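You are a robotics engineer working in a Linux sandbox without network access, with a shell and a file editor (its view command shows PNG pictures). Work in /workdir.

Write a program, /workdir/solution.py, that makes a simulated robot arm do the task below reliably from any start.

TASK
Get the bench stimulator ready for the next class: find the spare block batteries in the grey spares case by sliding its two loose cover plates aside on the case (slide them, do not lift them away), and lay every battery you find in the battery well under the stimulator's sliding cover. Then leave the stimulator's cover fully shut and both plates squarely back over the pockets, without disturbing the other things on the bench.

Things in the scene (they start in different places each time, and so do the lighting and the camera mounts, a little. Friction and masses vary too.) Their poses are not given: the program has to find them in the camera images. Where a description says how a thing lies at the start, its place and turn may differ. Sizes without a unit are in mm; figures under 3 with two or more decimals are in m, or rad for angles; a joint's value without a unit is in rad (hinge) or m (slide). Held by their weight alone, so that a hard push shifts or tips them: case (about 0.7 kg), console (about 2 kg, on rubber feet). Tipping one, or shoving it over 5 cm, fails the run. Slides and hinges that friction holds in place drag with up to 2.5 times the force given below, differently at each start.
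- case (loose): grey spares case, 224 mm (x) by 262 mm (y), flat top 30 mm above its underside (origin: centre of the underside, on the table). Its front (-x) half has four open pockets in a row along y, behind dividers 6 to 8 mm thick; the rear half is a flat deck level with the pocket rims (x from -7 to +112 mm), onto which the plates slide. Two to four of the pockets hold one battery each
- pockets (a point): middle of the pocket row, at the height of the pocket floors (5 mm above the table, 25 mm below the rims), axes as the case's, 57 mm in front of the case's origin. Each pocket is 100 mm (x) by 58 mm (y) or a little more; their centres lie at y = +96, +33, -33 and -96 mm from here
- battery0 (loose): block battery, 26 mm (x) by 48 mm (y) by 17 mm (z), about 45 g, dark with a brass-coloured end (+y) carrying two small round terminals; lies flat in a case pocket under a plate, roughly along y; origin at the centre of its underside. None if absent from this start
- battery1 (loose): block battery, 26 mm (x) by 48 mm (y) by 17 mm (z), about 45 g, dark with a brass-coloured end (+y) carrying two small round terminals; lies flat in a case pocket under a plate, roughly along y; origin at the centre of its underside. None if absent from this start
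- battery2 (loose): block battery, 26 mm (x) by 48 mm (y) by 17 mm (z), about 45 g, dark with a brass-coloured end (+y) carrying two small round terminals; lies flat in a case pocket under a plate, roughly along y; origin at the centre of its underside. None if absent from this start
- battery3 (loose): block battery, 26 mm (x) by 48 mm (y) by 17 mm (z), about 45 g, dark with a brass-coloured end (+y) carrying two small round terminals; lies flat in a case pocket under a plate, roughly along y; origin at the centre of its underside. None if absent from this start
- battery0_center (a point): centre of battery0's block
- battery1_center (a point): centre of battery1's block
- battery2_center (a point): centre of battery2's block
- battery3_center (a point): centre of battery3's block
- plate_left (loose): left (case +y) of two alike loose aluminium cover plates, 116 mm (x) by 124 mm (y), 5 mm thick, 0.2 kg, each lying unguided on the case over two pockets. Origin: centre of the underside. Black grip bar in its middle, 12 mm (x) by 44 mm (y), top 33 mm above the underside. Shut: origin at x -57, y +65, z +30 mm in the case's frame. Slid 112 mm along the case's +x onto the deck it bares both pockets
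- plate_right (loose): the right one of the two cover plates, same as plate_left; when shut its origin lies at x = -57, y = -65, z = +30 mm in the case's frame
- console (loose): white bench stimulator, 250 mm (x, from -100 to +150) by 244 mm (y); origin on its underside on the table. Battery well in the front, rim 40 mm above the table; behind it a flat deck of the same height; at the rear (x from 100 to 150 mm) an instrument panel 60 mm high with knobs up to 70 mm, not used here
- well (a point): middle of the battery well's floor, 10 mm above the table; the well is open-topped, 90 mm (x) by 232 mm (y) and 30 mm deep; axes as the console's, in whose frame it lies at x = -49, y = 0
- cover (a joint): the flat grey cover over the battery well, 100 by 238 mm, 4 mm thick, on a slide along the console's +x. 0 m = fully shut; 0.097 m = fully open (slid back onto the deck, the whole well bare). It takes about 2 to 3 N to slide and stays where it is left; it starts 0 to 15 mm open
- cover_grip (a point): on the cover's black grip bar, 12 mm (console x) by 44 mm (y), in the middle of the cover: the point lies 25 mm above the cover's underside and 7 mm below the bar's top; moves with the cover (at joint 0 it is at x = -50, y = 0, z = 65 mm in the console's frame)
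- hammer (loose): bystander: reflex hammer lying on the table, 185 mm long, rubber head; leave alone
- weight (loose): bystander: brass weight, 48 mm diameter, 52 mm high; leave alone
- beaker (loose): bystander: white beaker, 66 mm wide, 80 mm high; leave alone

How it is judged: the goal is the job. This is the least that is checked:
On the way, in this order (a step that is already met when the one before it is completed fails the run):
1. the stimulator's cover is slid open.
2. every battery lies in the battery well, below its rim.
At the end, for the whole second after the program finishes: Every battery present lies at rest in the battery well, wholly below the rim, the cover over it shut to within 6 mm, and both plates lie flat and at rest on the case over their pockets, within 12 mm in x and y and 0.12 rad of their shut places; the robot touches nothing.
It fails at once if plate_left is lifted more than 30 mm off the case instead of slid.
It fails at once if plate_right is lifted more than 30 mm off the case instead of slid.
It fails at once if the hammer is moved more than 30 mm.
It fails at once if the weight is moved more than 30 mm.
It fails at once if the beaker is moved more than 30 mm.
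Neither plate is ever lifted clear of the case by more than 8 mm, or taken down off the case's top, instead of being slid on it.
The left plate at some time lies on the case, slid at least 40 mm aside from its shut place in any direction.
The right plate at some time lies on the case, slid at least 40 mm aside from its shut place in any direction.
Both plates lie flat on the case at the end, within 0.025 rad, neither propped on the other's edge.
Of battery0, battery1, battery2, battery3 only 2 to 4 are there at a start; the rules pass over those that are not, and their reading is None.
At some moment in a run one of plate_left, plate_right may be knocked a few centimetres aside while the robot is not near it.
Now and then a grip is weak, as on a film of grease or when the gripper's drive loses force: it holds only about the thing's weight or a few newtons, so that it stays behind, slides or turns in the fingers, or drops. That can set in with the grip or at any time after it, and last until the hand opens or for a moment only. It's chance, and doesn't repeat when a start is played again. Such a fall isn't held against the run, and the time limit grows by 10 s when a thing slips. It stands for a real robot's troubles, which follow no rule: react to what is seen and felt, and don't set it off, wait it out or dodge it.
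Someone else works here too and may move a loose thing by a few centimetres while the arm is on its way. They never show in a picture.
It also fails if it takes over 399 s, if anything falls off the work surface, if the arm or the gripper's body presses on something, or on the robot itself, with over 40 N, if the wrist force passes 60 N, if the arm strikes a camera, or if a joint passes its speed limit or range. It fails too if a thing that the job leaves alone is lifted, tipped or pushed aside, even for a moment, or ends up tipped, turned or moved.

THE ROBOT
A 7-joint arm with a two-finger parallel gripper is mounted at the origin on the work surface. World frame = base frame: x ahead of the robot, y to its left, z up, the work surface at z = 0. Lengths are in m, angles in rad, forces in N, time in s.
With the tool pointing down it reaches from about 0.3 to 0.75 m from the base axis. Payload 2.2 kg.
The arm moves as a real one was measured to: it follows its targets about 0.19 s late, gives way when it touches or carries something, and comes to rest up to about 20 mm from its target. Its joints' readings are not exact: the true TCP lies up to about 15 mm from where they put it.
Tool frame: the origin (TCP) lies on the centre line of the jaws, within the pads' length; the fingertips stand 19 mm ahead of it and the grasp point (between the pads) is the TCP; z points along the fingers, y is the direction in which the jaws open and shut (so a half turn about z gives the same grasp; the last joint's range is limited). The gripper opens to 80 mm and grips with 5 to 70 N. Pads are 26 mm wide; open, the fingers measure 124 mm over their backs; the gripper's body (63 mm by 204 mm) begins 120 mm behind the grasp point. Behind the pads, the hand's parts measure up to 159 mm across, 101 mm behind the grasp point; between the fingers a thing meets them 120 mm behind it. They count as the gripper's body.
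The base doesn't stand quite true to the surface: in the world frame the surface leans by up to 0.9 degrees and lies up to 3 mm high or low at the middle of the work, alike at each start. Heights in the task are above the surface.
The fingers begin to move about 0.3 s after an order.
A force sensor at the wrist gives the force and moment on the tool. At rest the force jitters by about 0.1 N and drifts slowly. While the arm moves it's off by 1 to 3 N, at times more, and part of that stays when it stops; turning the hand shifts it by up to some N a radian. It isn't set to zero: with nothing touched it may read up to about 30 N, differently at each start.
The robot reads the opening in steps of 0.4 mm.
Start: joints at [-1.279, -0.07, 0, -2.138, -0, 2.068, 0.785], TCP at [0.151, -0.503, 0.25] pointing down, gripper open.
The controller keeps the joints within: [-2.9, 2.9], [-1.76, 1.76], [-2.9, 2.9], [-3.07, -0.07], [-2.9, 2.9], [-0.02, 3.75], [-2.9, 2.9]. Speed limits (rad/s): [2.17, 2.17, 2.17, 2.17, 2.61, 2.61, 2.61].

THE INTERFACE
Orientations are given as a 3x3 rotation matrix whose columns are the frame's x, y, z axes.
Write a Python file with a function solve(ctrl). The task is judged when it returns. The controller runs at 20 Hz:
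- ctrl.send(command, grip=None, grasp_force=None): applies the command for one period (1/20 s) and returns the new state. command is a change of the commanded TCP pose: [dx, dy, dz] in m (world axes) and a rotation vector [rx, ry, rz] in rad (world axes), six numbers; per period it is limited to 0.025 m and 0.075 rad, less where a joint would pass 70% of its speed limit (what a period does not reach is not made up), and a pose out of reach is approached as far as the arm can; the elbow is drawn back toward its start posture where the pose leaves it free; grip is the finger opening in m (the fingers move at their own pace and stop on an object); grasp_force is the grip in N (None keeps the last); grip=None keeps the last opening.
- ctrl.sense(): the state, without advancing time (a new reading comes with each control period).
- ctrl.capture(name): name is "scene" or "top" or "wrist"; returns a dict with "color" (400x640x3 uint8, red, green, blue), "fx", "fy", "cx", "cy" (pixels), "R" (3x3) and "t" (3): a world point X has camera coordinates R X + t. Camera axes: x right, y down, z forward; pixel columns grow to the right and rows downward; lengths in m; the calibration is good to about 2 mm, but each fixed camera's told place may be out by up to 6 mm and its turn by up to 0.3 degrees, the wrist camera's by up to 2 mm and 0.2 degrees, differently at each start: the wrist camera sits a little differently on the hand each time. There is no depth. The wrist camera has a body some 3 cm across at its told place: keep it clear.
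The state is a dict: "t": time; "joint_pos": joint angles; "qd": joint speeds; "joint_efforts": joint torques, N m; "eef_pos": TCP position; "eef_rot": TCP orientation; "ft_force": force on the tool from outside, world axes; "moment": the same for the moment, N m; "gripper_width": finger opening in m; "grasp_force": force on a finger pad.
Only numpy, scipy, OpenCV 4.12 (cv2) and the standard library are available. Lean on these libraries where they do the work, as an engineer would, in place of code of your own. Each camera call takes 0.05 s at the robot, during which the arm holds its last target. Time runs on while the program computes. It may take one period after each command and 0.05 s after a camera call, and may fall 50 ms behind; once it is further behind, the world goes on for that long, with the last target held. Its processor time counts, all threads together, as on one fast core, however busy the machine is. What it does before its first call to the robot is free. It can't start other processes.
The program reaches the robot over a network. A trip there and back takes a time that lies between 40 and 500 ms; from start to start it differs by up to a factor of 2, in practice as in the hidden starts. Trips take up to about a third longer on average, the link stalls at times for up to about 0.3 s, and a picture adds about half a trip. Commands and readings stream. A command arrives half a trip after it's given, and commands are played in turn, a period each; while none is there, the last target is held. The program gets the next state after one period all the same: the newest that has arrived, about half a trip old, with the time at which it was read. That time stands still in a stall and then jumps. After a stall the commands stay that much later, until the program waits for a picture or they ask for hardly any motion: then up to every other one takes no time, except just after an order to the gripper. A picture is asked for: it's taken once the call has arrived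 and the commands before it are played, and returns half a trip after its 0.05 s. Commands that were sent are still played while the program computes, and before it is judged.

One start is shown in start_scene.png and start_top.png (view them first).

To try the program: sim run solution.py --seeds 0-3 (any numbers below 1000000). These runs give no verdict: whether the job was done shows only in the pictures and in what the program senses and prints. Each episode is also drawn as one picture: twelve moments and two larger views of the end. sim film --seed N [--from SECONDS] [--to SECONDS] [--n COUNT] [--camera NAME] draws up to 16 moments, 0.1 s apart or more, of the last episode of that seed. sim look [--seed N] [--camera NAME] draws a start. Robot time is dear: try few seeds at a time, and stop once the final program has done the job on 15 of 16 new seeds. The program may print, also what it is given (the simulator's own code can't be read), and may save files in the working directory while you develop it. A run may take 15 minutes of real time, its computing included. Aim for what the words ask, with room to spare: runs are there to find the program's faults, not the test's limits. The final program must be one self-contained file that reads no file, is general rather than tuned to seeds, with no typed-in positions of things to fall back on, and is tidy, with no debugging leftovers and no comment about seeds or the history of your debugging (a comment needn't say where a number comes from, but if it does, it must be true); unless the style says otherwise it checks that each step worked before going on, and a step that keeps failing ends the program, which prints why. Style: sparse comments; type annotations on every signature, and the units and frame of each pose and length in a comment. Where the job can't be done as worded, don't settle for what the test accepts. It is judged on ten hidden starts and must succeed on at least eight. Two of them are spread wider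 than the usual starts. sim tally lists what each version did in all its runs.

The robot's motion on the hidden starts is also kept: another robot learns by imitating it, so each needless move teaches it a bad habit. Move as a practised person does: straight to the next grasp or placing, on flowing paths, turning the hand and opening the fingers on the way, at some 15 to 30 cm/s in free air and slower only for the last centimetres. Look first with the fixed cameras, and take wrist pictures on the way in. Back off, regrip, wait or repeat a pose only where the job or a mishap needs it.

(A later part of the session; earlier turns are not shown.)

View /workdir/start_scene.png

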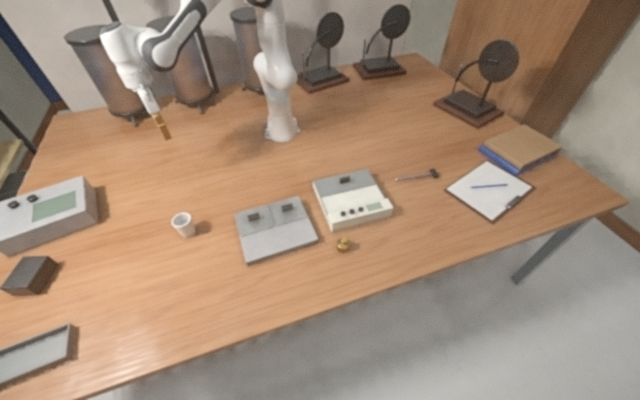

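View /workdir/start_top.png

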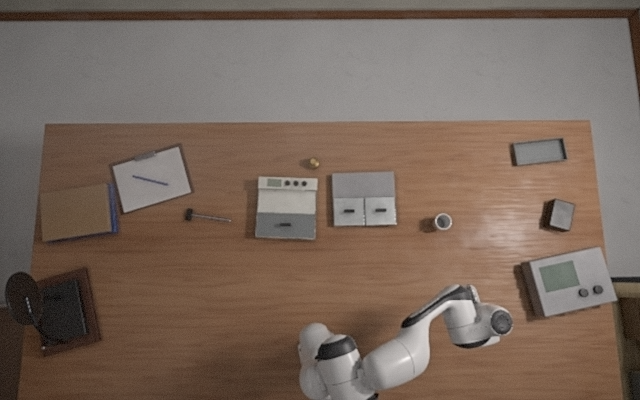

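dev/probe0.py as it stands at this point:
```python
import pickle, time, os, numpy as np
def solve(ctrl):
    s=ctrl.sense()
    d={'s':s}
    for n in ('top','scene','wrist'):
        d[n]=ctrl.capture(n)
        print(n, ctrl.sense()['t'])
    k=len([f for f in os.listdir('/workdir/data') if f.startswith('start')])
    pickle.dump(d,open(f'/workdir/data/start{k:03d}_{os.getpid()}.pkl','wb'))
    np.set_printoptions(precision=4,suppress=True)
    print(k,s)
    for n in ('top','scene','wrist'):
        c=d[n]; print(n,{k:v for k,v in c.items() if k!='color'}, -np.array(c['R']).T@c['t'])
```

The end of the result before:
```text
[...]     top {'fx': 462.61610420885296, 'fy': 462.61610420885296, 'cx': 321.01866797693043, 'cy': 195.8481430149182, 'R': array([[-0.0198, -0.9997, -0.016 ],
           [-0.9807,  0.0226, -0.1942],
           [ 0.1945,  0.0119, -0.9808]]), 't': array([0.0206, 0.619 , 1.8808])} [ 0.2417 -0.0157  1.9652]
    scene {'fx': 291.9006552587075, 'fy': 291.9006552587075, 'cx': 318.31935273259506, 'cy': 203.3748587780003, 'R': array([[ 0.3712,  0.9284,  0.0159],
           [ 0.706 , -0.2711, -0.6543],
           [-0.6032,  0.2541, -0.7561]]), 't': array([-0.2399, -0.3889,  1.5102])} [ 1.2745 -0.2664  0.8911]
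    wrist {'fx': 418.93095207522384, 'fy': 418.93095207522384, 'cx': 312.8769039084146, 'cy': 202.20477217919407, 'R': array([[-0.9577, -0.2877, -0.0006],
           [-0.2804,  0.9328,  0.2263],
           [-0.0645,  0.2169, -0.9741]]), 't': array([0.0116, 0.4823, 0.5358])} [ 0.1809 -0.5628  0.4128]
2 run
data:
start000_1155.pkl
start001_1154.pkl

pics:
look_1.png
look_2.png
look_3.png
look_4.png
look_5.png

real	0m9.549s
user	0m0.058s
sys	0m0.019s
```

```bash
cd /workdir; cat > dev/probe0.py <<'E'
import pickle, os, numpy as np
def solve(ctrl):
    d={n:ctrl.capture(n) for n in ('top','scene')}
    name=f'/workdir/data/start_{os.getpid()}_{int(d["top"]["color"].sum())}.pkl'
    pickle.dump(d,open(name,'wb')); print(name, ctrl.sense()['t'])
E
rm data/*; sim run dev/probe0.py --seeds 0-15 > /tmp/o.txt; python3 - <<'E'
import re,os
t=open('/tmp/o.txt').read()
for s,f,tt in re.findall(r'seed (\d+):.*?(/workdir/data/\S+) (\S+)',t,re.S):
    os.rename(f,f'/workdir/data/start{int(s):03d}.pkl'); print(s,tt)
E
cat > dev/ortho.py <<'E'
import pickle,glob,numpy as np,cv2
def ortho(c,z,res=0.003):
    xs=np.arange(0.9,0.2,-res); ys=np.arange(0.6,-0.6,-res)
    X,Y=np.meshgrid(xs,ys,indexing='ij')
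    P=np.stack([X,Y,np.full_like(X,z)],-1)@np.array(c['R']).T+c['t']
    return cv2.remap(c['color'],(P[...,0]/P[...,2]*c['fx']+c['cx']).astype('f4'),(P[...,1]/P[...,2]*c['fy']+c['cy']).astype('f4'),cv2.INTER_CUBIC)
for cam in ('top','scene'):
    ims=[ortho(pickle.load(open(f,'rb'))[cam],0.035) for f in sorted(glob.glob('data/start*.pkl'))]
    cv2.imwrite(f'pics/ortho_{cam}.png',np.vstack([np.hstack(ims[i:i+4]) for i in range(0,16,4)])[...,::-1])
E
python3 dev/ortho.py
```

View /workdir/pics/ortho_top.png

View /workdir/pics/ortho_scene.png

```text
0 0.6833
1 0.8083
2 0.5667
3 0.775
4 0.5667
5 1.0833
6 0.7167
7 0.9083
8 0.5833
9 0.8083
10 0.6083
11 0.8417
12 0.7417
13 0.8
14 0.8667
15 0.575
```

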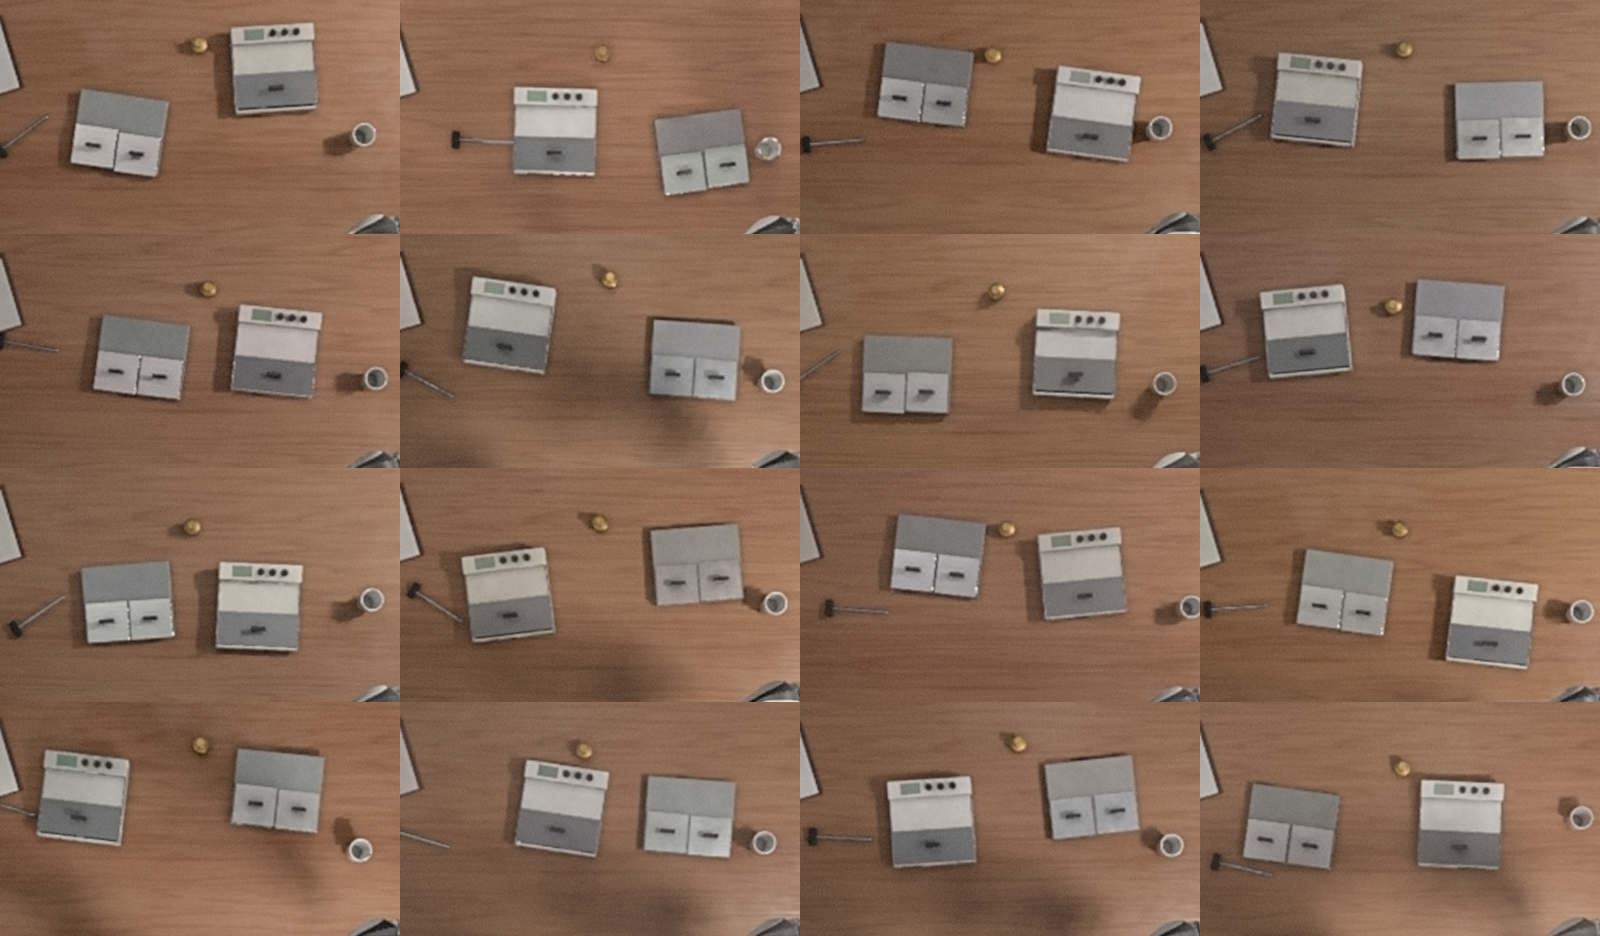

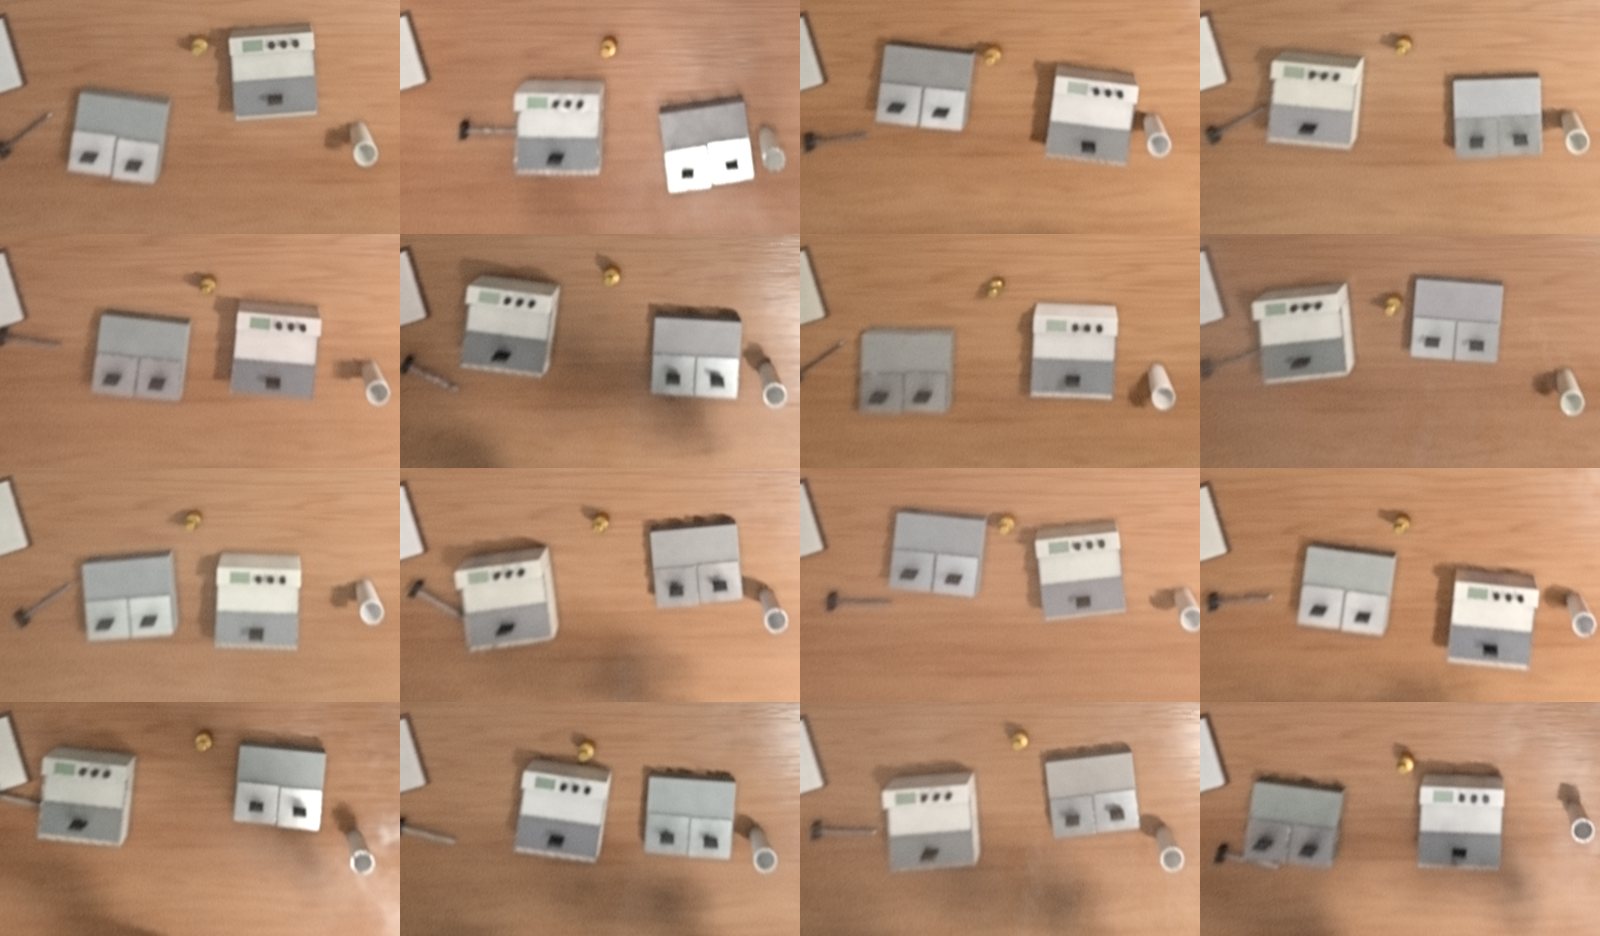

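```bash
cd /workdir; cat > dev/probe1.py <<'E'
import pickle, os, numpy as np, cv2
from scipy.spatial.transform import Rotation as Rot
def down(yaw): # tool y along heading yaw
    c,s=np.cos(yaw),np.sin(yaw)
    return np.array([[-s,c,0],[c,s,0],[0,0,-1.]])
def solve(ctrl):
    log=[];pics=[]
    s=ctrl.sense()
    P=np.array([0.151,-0.503,0.25]); yaw=np.arctan2(s['eef_rot'][1][1],s['eef_rot'][0][1])
    st={'P':P,'yaw':yaw}
    def step(p,y,**k):
        s=ctrl.send(list(p-st['P'])+[0,0,y-st['yaw']],**k); st['P']=p; st['yaw']=y
        log.append((p.copy(),y,s))
    def move(p,y,T,**k):
        p0,y0=st['P'],st['yaw']; n=int(T*20); p=np.array(p)
        for i in range(1,n+1):
            u=i/n; u=u*u*(3-2*u); step(p0+u*(p-p0),y0+u*(y-y0),**k)
    def hold(T,**k):
        for i in range(int(T*20)): step(st['P'],st['yaw'],**k)
    def pic():
        c=ctrl.capture('wrist'); pics.append((len(log),c,ctrl.sense()))
    move([0.45,-0.3,0.18],0.1,3.2); pic(); hold(1); pic()
    move([0.45,-0.3,0.12],0.1,0.8); hold(1,grip=0.04); pic()
    move([0.46,0.13,0.18],0.,2.2); pic(); hold(1); pic()
    move([0.46,0.13,0.12],0.,0.8); hold(1,grip=0.0); pic()
    for d in ([.003,0,0],[.003,0,0],[-.003,0,0],[-.003,0,0],[0,.003,0],[0,.003,0],[0,-.003,0],[0,-.003,0],[0,0,.003],[0,0,.003],[0,0,-.003],[0,0,-.003]):
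        move(st['P']+d,0,0.1); hold(0.6)
    move([0.57,0.13,0.12],0.,1.0,grip=0.08); hold(1)
    move([0.72,0.25,0.12],0.,1.2); hold(1); pic()
    move([0.46,0.13,0.12],0.,1.5); hold(1)
    pickle.dump((log,pics),open('/workdir/data/p1.pkl','wb'))
E
sim run dev/probe1.py --seeds 1; python3 -c "import matplotlib; print(matplotlib.__version__)"; ls pics
```

```text
seed 1: ran (31.27 s)
  peaks (forces smoothed over 0.04 s; joint_speed as a share of its limit): {'wrist_N': 0.97, 'joint_speed': 0.6}
seed 1 drawn, picture: /workdir/pics/film_19_1.png
1 run
film_19_1.png
look_1.png
look_2.png
look_3.png
look_4.png
look_5.png
ortho_scene.png
ortho_top.png
Traceback (most recent call last):
  File "<string>", line 1, in <module>
    import matplotlib; print(matplotlib.__version__)
    ^^^^^^^^^^^^^^^^^
ModuleNotFoundError: No module named 'matplotlib'
```

```bash
cd /workdir; cat > dev/a1.py <<'E'
import pickle,numpy as np,cv2
from scipy.spatial.transform import Rotation as Rot
np.set_printoptions(precision=1,suppress=True,linewidth=200)
log,pics=pickle.load(open('data/p1.pkl','rb'))
def down(yaw):
    c,s=np.cos(yaw),np.sin(yaw)
    return np.array([[-s,c,0],[c,s,0],[0,0,-1.]])
for i,(p,y,s) in enumerate(log):
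    if i%3==0:
        print(i,'%.2f'%s['t'],p*1e3,(s['eef_pos']-p)*1e3,np.degrees(Rot.from_matrix(s['eef_rot']@down(y).T).as_rotvec()),s['ft_force'],'%.1f'%(s['gripper_width']*1e3))
for i,c,s in pics:
    C=-c['R'].T@c['t']; print(i,s['t'],s['eef_rot'].T@(C-s['eef_pos'])*1e3, c.keys())
ims=[c['color'] for i,c,s in pics]; ims.append(ims[0]*0)
cv2.imwrite('pics/w.png',np.vstack([np.hstack(ims[i:i+2]) for i in range(0,8,2)])[...,::-1])
E
python3 dev/a1.py
```

View /workdir/pics/w.png

View /workdir/pics/film_19_1.png

```text
0 0.00 [ 151.2 -502.9  249.9] [-0.2  0.1 -2.2] [ 0.2  0.1 -0.1] [ 1.4 -9.2 -4.2] 80.4
3 0.04 [ 154.4 -500.7  249.2] [-3.4 -2.  -1.5] [ 0.2  0.1 -1.9] [ 1.3 -9.2 -4.1] 80.4
6 0.21 [ 160.9 -496.2  247.7] [-9.9 -6.5  0.1] [ 0.2  0.1 -5.6] [ 1.4 -9.2 -4.2] 80.4
9 0.35 [ 170.6 -489.7  245.4] [-19.6 -13.    2.3] [  0.2   0.1 -11.1] [ 1.4 -9.1 -4.1] 80.4
12 0.49 [ 183.  -481.3  242.5] [-31.3 -21.2   5.2] [  0.2   0.1 -17.5] [ 1.1 -9.  -3.9] 80.4
15 0.63 [ 197.7 -471.3  239.1] [-42.2 -29.6   8.2] [  0.3   0.1 -23.4] [ 0.9 -9.2 -4.5] 80.4
18 0.78 [ 214.4 -459.9  235.2] [-52.2 -37.1  10.3] [  0.4   0.3 -29.4] [ 1.2 -8.9 -5. ] 80.4
21 0.95 [ 232.7 -447.5  230.9] [-58.6 -41.8  10.7] [  0.8   0.7 -33.1] [ 1.2 -9.1 -4.2] 80.4
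24 1.07 [ 252.2 -434.3  226.3] [-66.8 -47.9  11.7] [  1.   1. -38.] [ 0.5 -8.7 -3.8] 80.4
27 1.26 [ 272.6 -420.4  221.5] [-67.2 -50.   10.9] [  1.1   1.2 -38.9] [ 1.4 -8.5 -4.4] 80.4
30 1.41 [ 293.5 -406.3  216.6] [-70.2 -52.5  11.5] [  1.    1.3 -40.8] [ 2.1 -8.9 -4.4] 80.4
33 1.56 [ 314.5 -392.   211.7] [-72.2 -53.7  12.2] [  0.8   1.4 -42. ] [ 1.1 -8.7 -4.1] 80.4
36 1.70 [ 335.3 -377.9  206.9] [-74.1 -54.7  12.9] [  0.7   1.4 -43.1] [ 0.6 -9.4 -4.6] 80.4
39 1.86 [ 355.4 -364.2  202.1] [-72.8 -52.9  13. ] [  0.5   1.5 -42.2] [ 1.3 -8.2 -2. ] 80.4
42 1.99 [ 374.5 -351.2  197.7] [-74.1 -52.2  14.3] [  0.4   1.4 -42.5] [ 1.3 -8.6 -4.3] 80.4
45 2.16 [ 392.3 -339.1  193.5] [-70.1 -46.7  15.3] [  0.2   1.3 -39.5] [ 2.2 -7.8 -4.8] 80.4
48 2.27 [ 408.4 -328.2  189.7] [-71.1 -45.7  16.7] [  0.1   1.2 -39.6] [ 2.5 -8.1 -3.3] 80.4
51 2.46 [ 422.4 -318.7  186.5] [-62.3 -37.4  14. ] [  0.1   1.1 -33.9] [ 1.3 -8.6 -4.2] 80.4
54 2.61 [ 433.9 -310.9  183.8] [-57.2 -30.9  10.4] [  0.1   1.1 -30. ] [ 1.2 -8.1 -3.1] 80.4
57 2.76 [ 442.6 -305.   181.7] [-50.7 -23.6   7.1] [  0.3   1.1 -25.3] [ 0.7 -8.6 -2.9] 80.4
60 2.91 [ 448.1 -301.3  180.4] [-41.8 -16.4   5. ] [  0.4   1.  -20. ] [ 1.  -8.6 -4.4] 80.4
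63 3.06 [ 450. -300.  180.] [-30.9  -8.8   2.6] [  0.6   0.9 -13.8] [ 1.  -8.9 -4.7] 80.4
66 3.72 [ 450. -300.  180.] [-7.2  6.7 -3.4] [ 1.1  0.8 -1.2] [ 1.1 -8.4 -4.4] 80.4
69 3.88 [ 450. -300.  180.] [-7.1  6.6 -3.3] [ 1.1  0.8 -1.1] [ 1.2 -8.2 -4.4] 80.4
72 4.03 [ 450. -300.  180.] [-7.1  6.6 -3.2] [ 1.1  0.8 -1.1] [ 0.9 -8.4 -4.5] 80.4
75 4.17 [ 450. -300.  180.] [-7.1  6.6 -3.2] [ 1.1  0.8 -1.1] [ 1.1 -8.2 -4.5] 80.4
78 4.33 [ 450. -300.  180.] [-7.1  6.6 -3.3] [ 1.   0.8 -1.1] [ 1.1 -8.2 -4.5] 80.4
81 4.48 [ 450. -300.  180.] [-7.1  6.5 -3.3] [ 1.   0.8 -1.1] [ 1.  -8.2 -4.4] 80.4
84 5.17 [ 450.  -300.   179.3] [-7.2  6.3 -2.7] [ 1.   0.9 -1. ] [ 1.  -8.3 -4.4] 80.4
87 5.33 [ 450.  -300.   170.6] [-7.2  6.4  6. ] [ 1.   0.9 -1. ] [ 1.  -8.3 -4.3] 80.4
90 5.47 [ 450.  -300.   155.6] [-7.2  6.3 21.1] [ 1.   0.9 -1. ] [ 0.9 -8.2 -4.3] 80.4
93 5.62 [ 450. -300.  139.] [-7.2  6.3 37.6] [ 1.   0.9 -1. ] [ 0.8 -8.1 -4.1] 80.4
96 5.77 [ 450.  -300.   125.5] [-6.   5.6 48.4] [ 0.9  0.8 -1. ] [ 0.9 -8.2 -3.6] 80.4
99 5.93 [ 450. -300.  120.] [-3.1  4.1 42.6] [ 1.   0.6 -1.1] [ 1.2 -8.4 -3.7] 80.4
102 6.08 [ 450. -300.  120.] [-2.   3.6 25.2] [ 1.1  0.6 -1. ] [ 1.9 -8.8 -3.7] 80.4
105 6.22 [ 450. -300.  120.] [-2.   3.5  9. ] [ 1.2  0.7 -1. ] [ 0.9 -7.7 -4.2] 80.4
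108 6.38 [ 450. -300.  120.] [-2.1  3.5 -1.6] [ 1.3  0.9 -0.9] [ 0.7 -8.2 -4.9] 80.4
111 6.53 [ 450. -300.  120.] [-2.   3.5 -3.8] [ 1.4  0.9 -0.9] [ 1.3 -8.4 -3.9] 80.4
114 6.68 [ 450. -300.  120.] [-1.9  3.5 -3.8] [ 1.3  0.9 -0.9] [ 1.2 -8.4 -4.1] 70.4
117 6.82 [ 450. -300.  120.] [-1.9  3.4 -3.8] [ 1.3  0.9 -0.9] [ 1.3 -8.3 -4.2] 57.3
120 7.49 [ 450.  -299.3  120.1] [-2.1  2.4 -4. ] [ 1.2  1.  -0.9] [ 1.2 -8.4 -4.1] 40.0
123 7.66 [ 450.2 -290.   121.4] [-2.3 -6.9 -5.3] [ 1.2  1.  -0.8] [ 1.  -8.4 -3.9] 40.0
126 7.81 [ 450.7 -270.8  124.1] [ -2.8 -26.1  -8. ] [ 1.2  1.  -0.5] [ 1.3 -8.3 -4. ] 40.0
129 7.94 [ 451.3 -243.5  127.9] [ -3.3 -53.3 -11.8] [ 1.2  1.  -0.1] [ 1.2 -8.7 -3.8] 40.0
132 8.11 [ 452.1 -209.6  132.6] [ -2.2 -83.5 -16.8] [1.2 1.  0.8] [ 1.1 -8.9 -3.8] 40.0
135 8.26 [ 453.  -170.8  138. ] [  -1.2 -111.5  -23.2] [1.3 1.3 1.9] [ 0.8 -9.6 -4.4] 40.0
138 8.36 [ 454.  -128.7  143.9] [  -0.8 -140.3  -28.4] [1.3 1.4 2.5] [ 0.5 -9.6 -4.6] 40.0
141 8.56 [455. -85. 150.] [   2.3 -143.   -28.9] [1.2 1.6 2.8] [ 0.9 -8.5 -4.7] 40.0
144 8.70 [456.  -41.3 156.1] [   3.8 -150.7  -29.1] [0.9 1.6 3.1] [ 1.3 -9.  -5. ] 40.0
147 8.85 [457.    0.8 162. ] [   5.  -150.6  -28.5] [0.6 1.4 3.2] [ 1.5 -9.6 -4. ] 40.0
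150 8.97 [457.9  39.6 167.4] [   5.7 -155.   -28.9] [0.5 1.1 3.3] [ 0.8 -9.4 -4.4] 40.0
153 9.14 [458.7  73.5 172.1] [   7.3 -136.5  -26.2] [0.3 0.4 3.1] [ 0.9 -8.1 -3.7] 40.0
156 9.28 [459.3 100.8 175.9] [   7.7 -124.8  -24.6] [0.2 0.  2.9] [ 1.1 -7.9 -4. ] 40.0
159 9.46 [459.8 120.  178.6] [  6.1 -94.  -20.6] [ 0.1 -0.2  2.5] [ 0.9 -7.4 -4.7] 40.0
162 9.59 [460.  129.3 179.9] [  3.1 -71.9 -18.8] [-0.1 -0.3  2.2] [ 0.8 -7.7 -3.7] 40.0
165 10.31 [460. 130. 180.] [-0.5 -0.9 -4.3] [-0.  -0.9  1.1] [ 1.5 -8.6 -4.3] 40.0
168 10.45 [460. 130. 180.] [-0.3 -1.5 -4.3] [-0.  -0.9  1. ] [ 1.4 -8.5 -4. ] 40.0
171 10.60 [460. 130. 180.] [-0.3 -1.7 -4.3] [-0.  -0.9  1. ] [ 1.5 -8.4 -4.1] 40.0
174 10.75 [460. 130. 180.] [-0.2 -2.  -4.2] [ 0.  -0.9  1. ] [ 1.4 -8.4 -4.2] 40.0
177 10.85 [460. 130. 180.] [-0.2 -2.  -4.2] [ 0.1 -0.9  0.9] [ 1.3 -8.3 -4. ] 40.0
180 11.00 [460. 130. 180.] [-0.3 -1.6 -4.1] [ 0.3 -0.8  0.9] [ 1.4 -8.7 -4.2] 40.0
183 11.19 [460. 130. 180.] [-0.5 -0.9 -4.1] [ 0.4 -0.8  0.9] [ 1.3 -8.3 -4.1] 40.0
186 11.83 [460.  130.  174.5] [-0.9  0.8  1.5] [ 0.8 -0.7  0.8] [ 1.3 -8.7 -4.3] 40.0
189 11.99 [460. 130. 161.] [-1.   0.8 14.9] [ 0.8 -0.7  0.8] [ 1.4 -8.9 -4.2] 40.0
192 12.12 [460.  130.  144.4] [-1.   0.8 31.5] [ 0.8 -0.7  0.8] [ 1.3 -8.7 -4.3] 40.0
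195 12.29 [460.  130.  129.4] [-1.6  0.7 44.5] [ 0.8 -0.5  0.8] [ 1.4 -8.5 -3.6] 40.0
198 12.43 [460.  130.  120.7] [-3.4  0.3 48. ] [0.6 0.2 0.8] [ 1.2 -8.9 -3.3] 40.0
201 12.58 [460. 130. 120.] [-3.9  0.1 37.4] [0.5 0.7 0.7] [ 1.5 -7.9 -3.6] 40.0
204 12.74 [460. 130. 120.] [-3.1  0.1 19.7] [0.5 0.9 0.7] [ 0.6 -9.  -3.4] 40.0
207 12.89 [460. 130. 120.] [-3.3  0.1  4.8] [0.5 1.2 0.7] [ 1.6 -8.5 -4.6] 40.0
210 12.99 [460. 130. 120.] [-3.4  0.2 -0.7] [0.5 1.4 0.7] [ 1.6 -8.9 -4.5] 40.0
213 13.19 [460. 130. 120.] [-3.4  0.4 -2.5] [0.5 1.5 0.7] [ 1.  -8.5 -4. ] 37.2
216 13.32 [460. 130. 120.] [-3.3  0.6 -2.5] [0.5 1.4 0.7] [ 1.1 -8.3 -3.9] 25.8
219 13.47 [460. 130. 120.] [-3.4  0.6 -2.4] [0.5 1.4 0.7] [ 1.3 -8.5 -3.8] 11.0
222 14.12 [463. 130. 120.] [-6.4  0.7 -2.4] [0.5 1.4 0.8] [ 1.3 -8.3 -4. ] 0.4
225 14.32 [463. 130. 120.] [-6.4  0.7 -2.4] [0.5 1.4 0.8] [ 1.2 -8.3 -3.9] 0.4
228 14.47 [463. 130. 120.] [-6.3  0.6 -2.4] [0.5 1.4 0.8] [ 1.  -8.1 -4.1] 0.4
231 14.62 [463. 130. 120.] [-5.7 -0.1 -2.3] [0.4 1.3 0.7] [ 1.3 -8.2 -4.1] 0.4
234 14.75 [464.5 130.  120. ] [-7.1 -0.3 -2.3] [0.4 1.3 0.7] [ 1.3 -8.4 -4.1] 0.4
237 14.93 [466. 130. 120.] [-8.6 -0.3 -2.3] [0.4 1.3 0.7] [ 1.2 -8.4 -4. ] 0.4
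240 15.07 [466. 130. 120.] [-8.6 -0.2 -2.3] [0.4 1.3 0.7] [ 1.2 -8.2 -4.1] 0.4
243 15.22 [466. 130. 120.] [-8.5 -0.3 -2.3] [0.4 1.3 0.7] [ 1.1 -8.2 -4.2] 0.4
246 15.38 [466. 130. 120.] [-8.  -0.9 -2.2] [0.4 1.2 0.7] [ 1.3 -8.5 -4.3] 0.4
249 15.52 [463. 130. 120.] [-4.9 -1.  -2.2] [0.4 1.2 0.7] [ 1.3 -8.3 -4.2] 0.4
252 15.66 [463. 130. 120.] [-4.9 -1.  -2.2] [0.4 1.2 0.7] [ 1.2 -8.3 -4.2] 0.4
255 15.82 [463. 130. 120.] [-4.9 -0.9 -2.2] [0.4 1.2 0.7] [ 1.1 -8.2 -4.3] 0.4
258 15.95 [463. 130. 120.] [-5.  -0.8 -2.2] [0.4 1.2 0.7] [ 1.1 -8.5 -4.2] 0.4
261 16.12 [463. 130. 120.] [-5.1 -0.2 -2.2] [0.4 1.2 0.8] [ 0.9 -8.5 -4.2] 0.4
264 16.27 [460. 130. 120.] [-2.2 -0.1 -2.2] [0.4 1.2 0.8] [ 0.9 -8.5 -4.1] 0.4
267 16.43 [460. 130. 120.] [-2.1 -0.2 -2.2] [0.4 1.2 0.8] [ 1.1 -8.6 -4.2] 0.4
270 16.57 [460. 130. 120.] [-2.1 -0.2 -2.2] [0.4 1.2 0.8] [ 0.9 -8.6 -4.1] 0.4
273 16.73 [460. 130. 120.] [-2.3  0.3 -2.2] [0.4 1.2 0.8] [ 0.9 -8.4 -4.1] 0.4
276 16.83 [460.  131.5 120. ] [-2.4 -0.9 -2.2] [0.4 1.2 0.8] [ 1.  -8.5 -4.4] 0.4
279 17.02 [460. 133. 120.] [-2.4 -2.3 -2.2] [0.4 1.2 0.8] [ 1.  -8.5 -4.1] 0.4
282 17.18 [460. 133. 120.] [-2.4 -2.4 -2.2] [0.4 1.2 0.8] [ 1.  -8.5 -4.2] 0.4
285 17.32 [460. 133. 120.] [-2.5 -2.1 -2.2] [0.4 1.2 0.7] [ 1.  -8.8 -4.4] 0.4
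288 17.48 [460. 133. 120.] [-3.  -0.1 -2.2] [0.4 1.2 0.8] [ 1.3 -8.4 -4.1] 0.4
291 17.62 [460. 136. 120.] [-3.3 -2.2 -2.2] [0.4 1.2 0.8] [ 1.1 -8.3 -4.2] 0.4
294 17.76 [460. 136. 120.] [-3.3 -2.3 -2.1] [0.4 1.2 0.8] [ 1.2 -8.3 -4.1] 0.4
297 17.93 [460. 136. 120.] [-3.2 -2.6 -2.2] [0.4 1.2 0.7] [ 1.1 -8.4 -4.1] 0.4
300 18.07 [460. 136. 120.] [-3.4 -1.9 -2.1] [0.4 1.2 0.7] [ 1.3 -8.3 -3.9] 0.4
303 18.21 [460. 136. 120.] [-3.9 -0.  -2.1] [0.4 1.2 0.8] [ 1.2 -8.4 -4.1] 0.4
306 18.37 [460. 133. 120.] [-4.1  3.6 -2.2] [0.4 1.2 0.8] [ 1.3 -8.7 -3.9] 0.4
309 18.52 [460. 133. 120.] [-4.   3.3 -2.1] [0.4 1.2 0.7] [ 1.1 -8.6 -3.9] 0.4
312 18.63 [460. 133. 120.] [-4.   3.1 -2.2] [0.4 1.2 0.7] [ 1.3 -8.6 -4.1] 0.4
315 18.77 [460. 133. 120.] [-3.7  2.3 -2.1] [0.4 1.2 0.6] [ 1.  -8.4 -4.1] 0.4
318 18.97 [460.  131.5 120. ] [-3.2  1.9 -2.1] [0.4 1.2 0.4] [ 1.2 -8.7 -4.2] 0.4
321 19.12 [460. 130. 120.] [-3.2  3.4 -2.2] [0.4 1.2 0.4] [ 1.  -8.9 -4.3] 0.4
324 19.26 [460. 130. 120.] [-3.2  3.6 -2.2] [0.4 1.2 0.5] [ 1.2 -8.8 -4.2] 0.4
327 19.42 [460. 130. 120.] [-3.2  3.4 -2.1] [0.4 1.2 0.4] [ 1.2 -8.5 -4.2] 0.4
330 19.55 [460. 130. 120.] [-2.7  1.8 -2.1] [0.4 1.2 0.3] [ 1.2 -8.7 -4.3] 0.4
333 19.72 [460. 130. 123.] [-2.4  0.8 -5.2] [0.4 1.2 0.2] [ 0.9 -8.5 -4.1] 0.4
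336 19.88 [460. 130. 123.] [-2.4  0.8 -5.1] [0.4 1.2 0.2] [ 1.1 -8.5 -4.2] 0.4
339 19.99 [460. 130. 123.] [-2.5  1.  -5.1] [0.4 1.2 0.2] [ 1.  -8.6 -4.2] 0.4
342 20.15 [460. 130. 123.] [-2.5  1.  -5.2] [0.4 1.2 0.2] [ 0.9 -8.6 -4.3] 0.4
345 20.31 [460. 130. 123.] [-2.5  1.  -5.2] [0.4 1.2 0.2] [ 1.  -8.5 -4.3] 0.4
348 20.48 [460. 130. 126.] [-2.5  1.  -8.1] [0.4 1.2 0.2] [ 1.  -8.4 -4.3] 0.4
351 20.59 [460. 130. 126.] [-2.5  1.  -8.1] [0.4 1.2 0.2] [ 1.  -8.6 -4.1] 0.4
354 20.76 [460. 130. 126.] [-2.5  1.  -8.1] [0.4 1.2 0.2] [ 1.  -8.5 -4.1] 0.4
357 20.92 [460. 130. 126.] [-2.5  1.  -8.1] [0.4 1.2 0.2] [ 0.9 -8.6 -4.3] 0.4
360 21.07 [460.  130.  124.5] [-2.4  1.  -6.5] [0.4 1.2 0.2] [ 1.  -8.6 -4.2] 0.4
363 21.23 [460. 130. 123.] [-2.4  1.  -5. ] [0.4 1.2 0.2] [ 1.  -8.6 -4.4] 0.4
366 21.37 [460. 130. 123.] [-2.4  1.  -5. ] [0.4 1.2 0.2] [ 1.2 -8.6 -4.3] 0.4
369 21.52 [460. 130. 123.] [-2.4  1.  -5. ] [0.4 1.2 0.2] [ 1.1 -8.6 -4.2] 0.4
372 21.65 [460. 130. 123.] [-2.4  1.  -5. ] [0.4 1.2 0.2] [ 1.  -8.5 -4.3] 0.4
375 21.82 [460. 130. 120.] [-2.4  1.  -2. ] [0.4 1.2 0.2] [ 1.2 -8.6 -4.1] 0.4
378 21.97 [460. 130. 120.] [-2.4  1.  -2. ] [0.4 1.2 0.2] [ 1.1 -8.5 -4.3] 0.4
381 22.08 [460. 130. 120.] [-2.4  1.  -2. ] [0.4 1.2 0.2] [ 1.1 -8.5 -4.2] 0.4
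384 22.27 [460. 130. 120.] [-2.4  1.  -2. ] [0.4 1.2 0.2] [ 1.2 -8.7 -4.3] 0.4
387 22.42 [460. 130. 120.] [-2.4  1.  -2. ] [0.4 1.2 0.2] [ 1.  -8.6 -4.2] 0.4
390 22.57 [466.7 130.  120. ] [-9.1  1.  -2. ] [0.4 1.2 0.2] [ 1.1 -8.6 -4.3] 0.4
393 22.73 [483.8 130.  120. ] [-26.2   1.   -2. ] [0.4 1.2 0.2] [ 1.2 -8.6 -4.2] 0.4
396 22.88 [506.8 130.  120. ] [-49.2   1.   -2. ] [0.4 1.2 0.2] [ 1.1 -8.5 -4.1] 0.4
399 23.02 [531.3 130.  120. ] [-73.1   0.3  -1.8] [0.3 1.2 0.1] [ 0.4 -8.4 -4.4] 0.4
402 23.15 [552.8 130.  120. ] [-88.   -0.2   0. ] [ 0.4  0.8 -0. ] [ 0.2 -8.7 -4.5] 7.4
405 23.31 [566.9 130.  120. ] [-82.1   0.7   2.8] [ 0.6 -0.1 -0.5] [ 0.6 -8.5 -3.5] 22.7
408 23.48 [570. 130. 120.] [-56.6   2.5   2.8] [ 0.7 -0.9 -0.8] [ 1.5 -8.8 -4.1] 39.3
411 23.61 [570. 130. 120.] [-35.3   3.2   0.8] [ 0.7 -1.  -0.9] [ 1.2 -8.6 -3.8] 52.7
414 23.77 [570. 130. 120.] [-15.    3.3  -1.8] [ 0.6 -0.9 -0.9] [ 2.  -8.6 -4.1] 68.7
417 23.93 [570. 130. 120.] [-4.1  3.3 -4.3] [ 0.5 -0.8 -1. ] [ 1.7 -8.6 -4.3] 79.3
420 24.05 [570. 130. 120.] [-1.9  3.6 -5.4] [ 0.5 -0.7 -1. ] [ 1.1 -8.2 -4.4] 80.0
423 24.23 [570. 130. 120.] [-1.5  3.7 -5.1] [ 0.5 -0.7 -1. ] [ 0.9 -8.3 -4.1] 80.0
426 24.37 [570. 130. 120.] [-1.4  3.8 -5. ] [ 0.5 -0.7 -1. ] [ 1.1 -8.3 -4.2] 80.0
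429 24.50 [573.  132.4 120. ] [-4.4  1.4 -5. ] [ 0.5 -0.7 -1. ] [ 1.  -8.3 -4.3] 80.0
432 24.67 [586.8 143.5 120. ] [-18.2  -9.7  -5. ] [ 0.5 -0.7 -1. ] [ 0.9 -8.4 -4.1] 80.0
435 24.81 [608.9 161.1 120. ] [-40.3 -27.3  -5. ] [ 0.5 -0.7 -1. ] [ 1.1 -8.3 -4.2] 80.0
438 24.98 [635.6 182.5 120. ] [-66.3 -48.6  -4.4] [ 0.5 -0.7 -1. ] [ 0.7 -8.7 -4.8] 80.0
441 25.09 [663.6 204.9 120. ] [-89.7 -68.7  -2.5] [ 0.5 -0.7 -0.9] [ 1.  -9.  -3.9] 80.0
444 25.26 [689.2 225.3 120. ] [-99.4 -77.    1.1] [ 0.7 -0.8 -0.1] [ 0.7 -9.2 -3.9] 80.0
447 25.41 [708.9 241.1 120. ] [-97.2 -73.9   2.9] [ 0.8 -0.8  0.6] [ 1.4 -8.7 -3.5] 80.0
450 25.57 [719.2 249.4 120. ] [-82.2 -59.6   2.4] [ 0.9 -0.6  0.8] [ 1.  -8.4 -4.1] 80.0
453 25.72 [720. 250. 120.] [-57.6 -38.7   1.9] [ 0.9 -0.4  0.9] [ 1.4 -9.5 -4.9] 80.0
456 25.87 [720. 250. 120.] [-34.2 -19.7   0.7] [ 0.8 -0.3  0.9] [ 1.8 -7.7 -4.1] 80.0
459 26.02 [720. 250. 120.] [-15.6  -5.5  -2.1] [ 0.8 -0.2  1. ] [ 1.9 -7.8 -4. ] 80.0
462 26.16 [720. 250. 120.] [-6.5 -0.2 -5.5] [ 0.8 -0.2  1. ] [ 1.3 -8.3 -4.5] 80.0
465 26.32 [720. 250. 120.] [-2.2  1.3 -7.3] [ 0.9 -0.3  1. ] [ 1.7 -8.5 -4.4] 80.0
468 26.48 [720. 250. 120.] [-1.   1.7 -6.1] [ 0.9 -0.3  1. ] [ 1.1 -8.2 -4.4] 80.0
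471 26.62 [720. 250. 120.] [-0.6  1.9 -5. ] [ 0.9 -0.4  1. ] [ 1.2 -8.5 -4.4] 80.0
474 27.31 [712.7 246.6 120. ] [ 6.7  5.2 -4.9] [ 0.9 -0.4  1. ] [ 1.2 -8.7 -4.3] 80.0
477 27.44 [693.  237.5 120. ] [26.5 14.4 -4.9] [ 0.9 -0.4  1. ] [ 1.1 -8.5 -4.3] 80.0
480 27.60 [663.8 224.1 120. ] [55.6 27.8 -4.9] [ 0.9 -0.4  1. ] [ 1.2 -8.6 -4.4] 80.0
483 27.76 [628.5 207.8 120. ] [89.7 43.7 -5.9] [ 0.8 -0.2  1. ] [ 1.7 -8.4 -3.7] 80.0
486 27.91 [590. 190. 120.] [118.3  57.2 -10.7] [0.6 0.4 0.9] [ 1.7 -8.2 -4.5] 80.0
489 28.06 [551.5 172.2 120. ] [139.1  65.8 -13.2] [0.4 0.4 0.7] [ 1.7 -7.8 -4.7] 80.0
492 28.20 [516.2 155.9 120. ] [149.9  69.3 -10.4] [0.4 0.2 0.3] [ 1.6 -7.6 -4.9] 80.0
495 28.35 [487.  142.5 120. ] [143.7  65.6  -6.1] [ 0.3  0.5 -0.1] [ 2.8 -8.7 -4.1] 80.0
498 28.48 [467.3 133.4 120. ] [127.9  58.8  -7. ] [ 0.   1.  -0.5] [ 2.3 -8.7 -3.3] 80.0
501 28.63 [460. 130. 120.] [90.9 42.8 -8.5] [-0.2  1.5 -0.8] [ 0.6 -9.5 -4.5] 80.0
504 28.81 [460. 130. 120.] [48.3 24.1 -8.1] [-0.2  1.8 -0.9] [ 1.6 -7.9 -4. ] 80.0
507 28.95 [460. 130. 120.] [22.  13.  -6.9] [-0.2  1.8 -0.9] [ 0.2 -8.6 -3.9] 80.0
510 29.10 [460. 130. 120.] [ 5.3  6.6 -5.3] [-0.1  1.7 -0.9] [ 0.7 -8.6 -4.7] 80.0
513 29.27 [460. 130. 120.] [-0.3  4.9 -4. ] [-0.1  1.5 -0.9] [ 0.9 -8.5 -4.2] 80.0
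516 29.41 [460. 130. 120.] [-0.7  4.8 -4.2] [-0.1  1.5 -0.9] [ 1.1 -8.2 -4.2] 80.0
519 29.54 [460. 130. 120.] [-0.6  4.8 -4.2] [-0.1  1.5 -0.9] [ 1.2 -8.4 -4.1] 80.0
64 3.5833 [  63.8  -13.4 -166.2] dict_keys(['color', 'fx', 'fy', 'cx', 'cy', 'R', 't'])
84 5.125 [  65.4  -11.4 -165.3] dict_keys(['color', 'fx', 'fy', 'cx', 'cy', 'R', 't'])
120 7.4333 [  65.4  -11.4 -165.3] dict_keys(['color', 'fx', 'fy', 'cx', 'cy', 'R', 't'])
164 10.175 [  55.8  -10.8 -162.6] dict_keys(['color', 'fx', 'fy', 'cx', 'cy', 'R', 't'])
184 11.6583 [  65.3  -11.4 -165.2] dict_keys(['color', 'fx', 'fy', 'cx', 'cy', 'R', 't'])
220 14.025 [  65.3  -11.4 -165.3] dict_keys(['color', 'fx', 'fy', 'cx', 'cy', 'R', 't'])
472 27.1583 [  65.4  -11.4 -165.3] dict_keys(['color', 'fx', 'fy', 'cx', 'cy', 'R', 't'])
```

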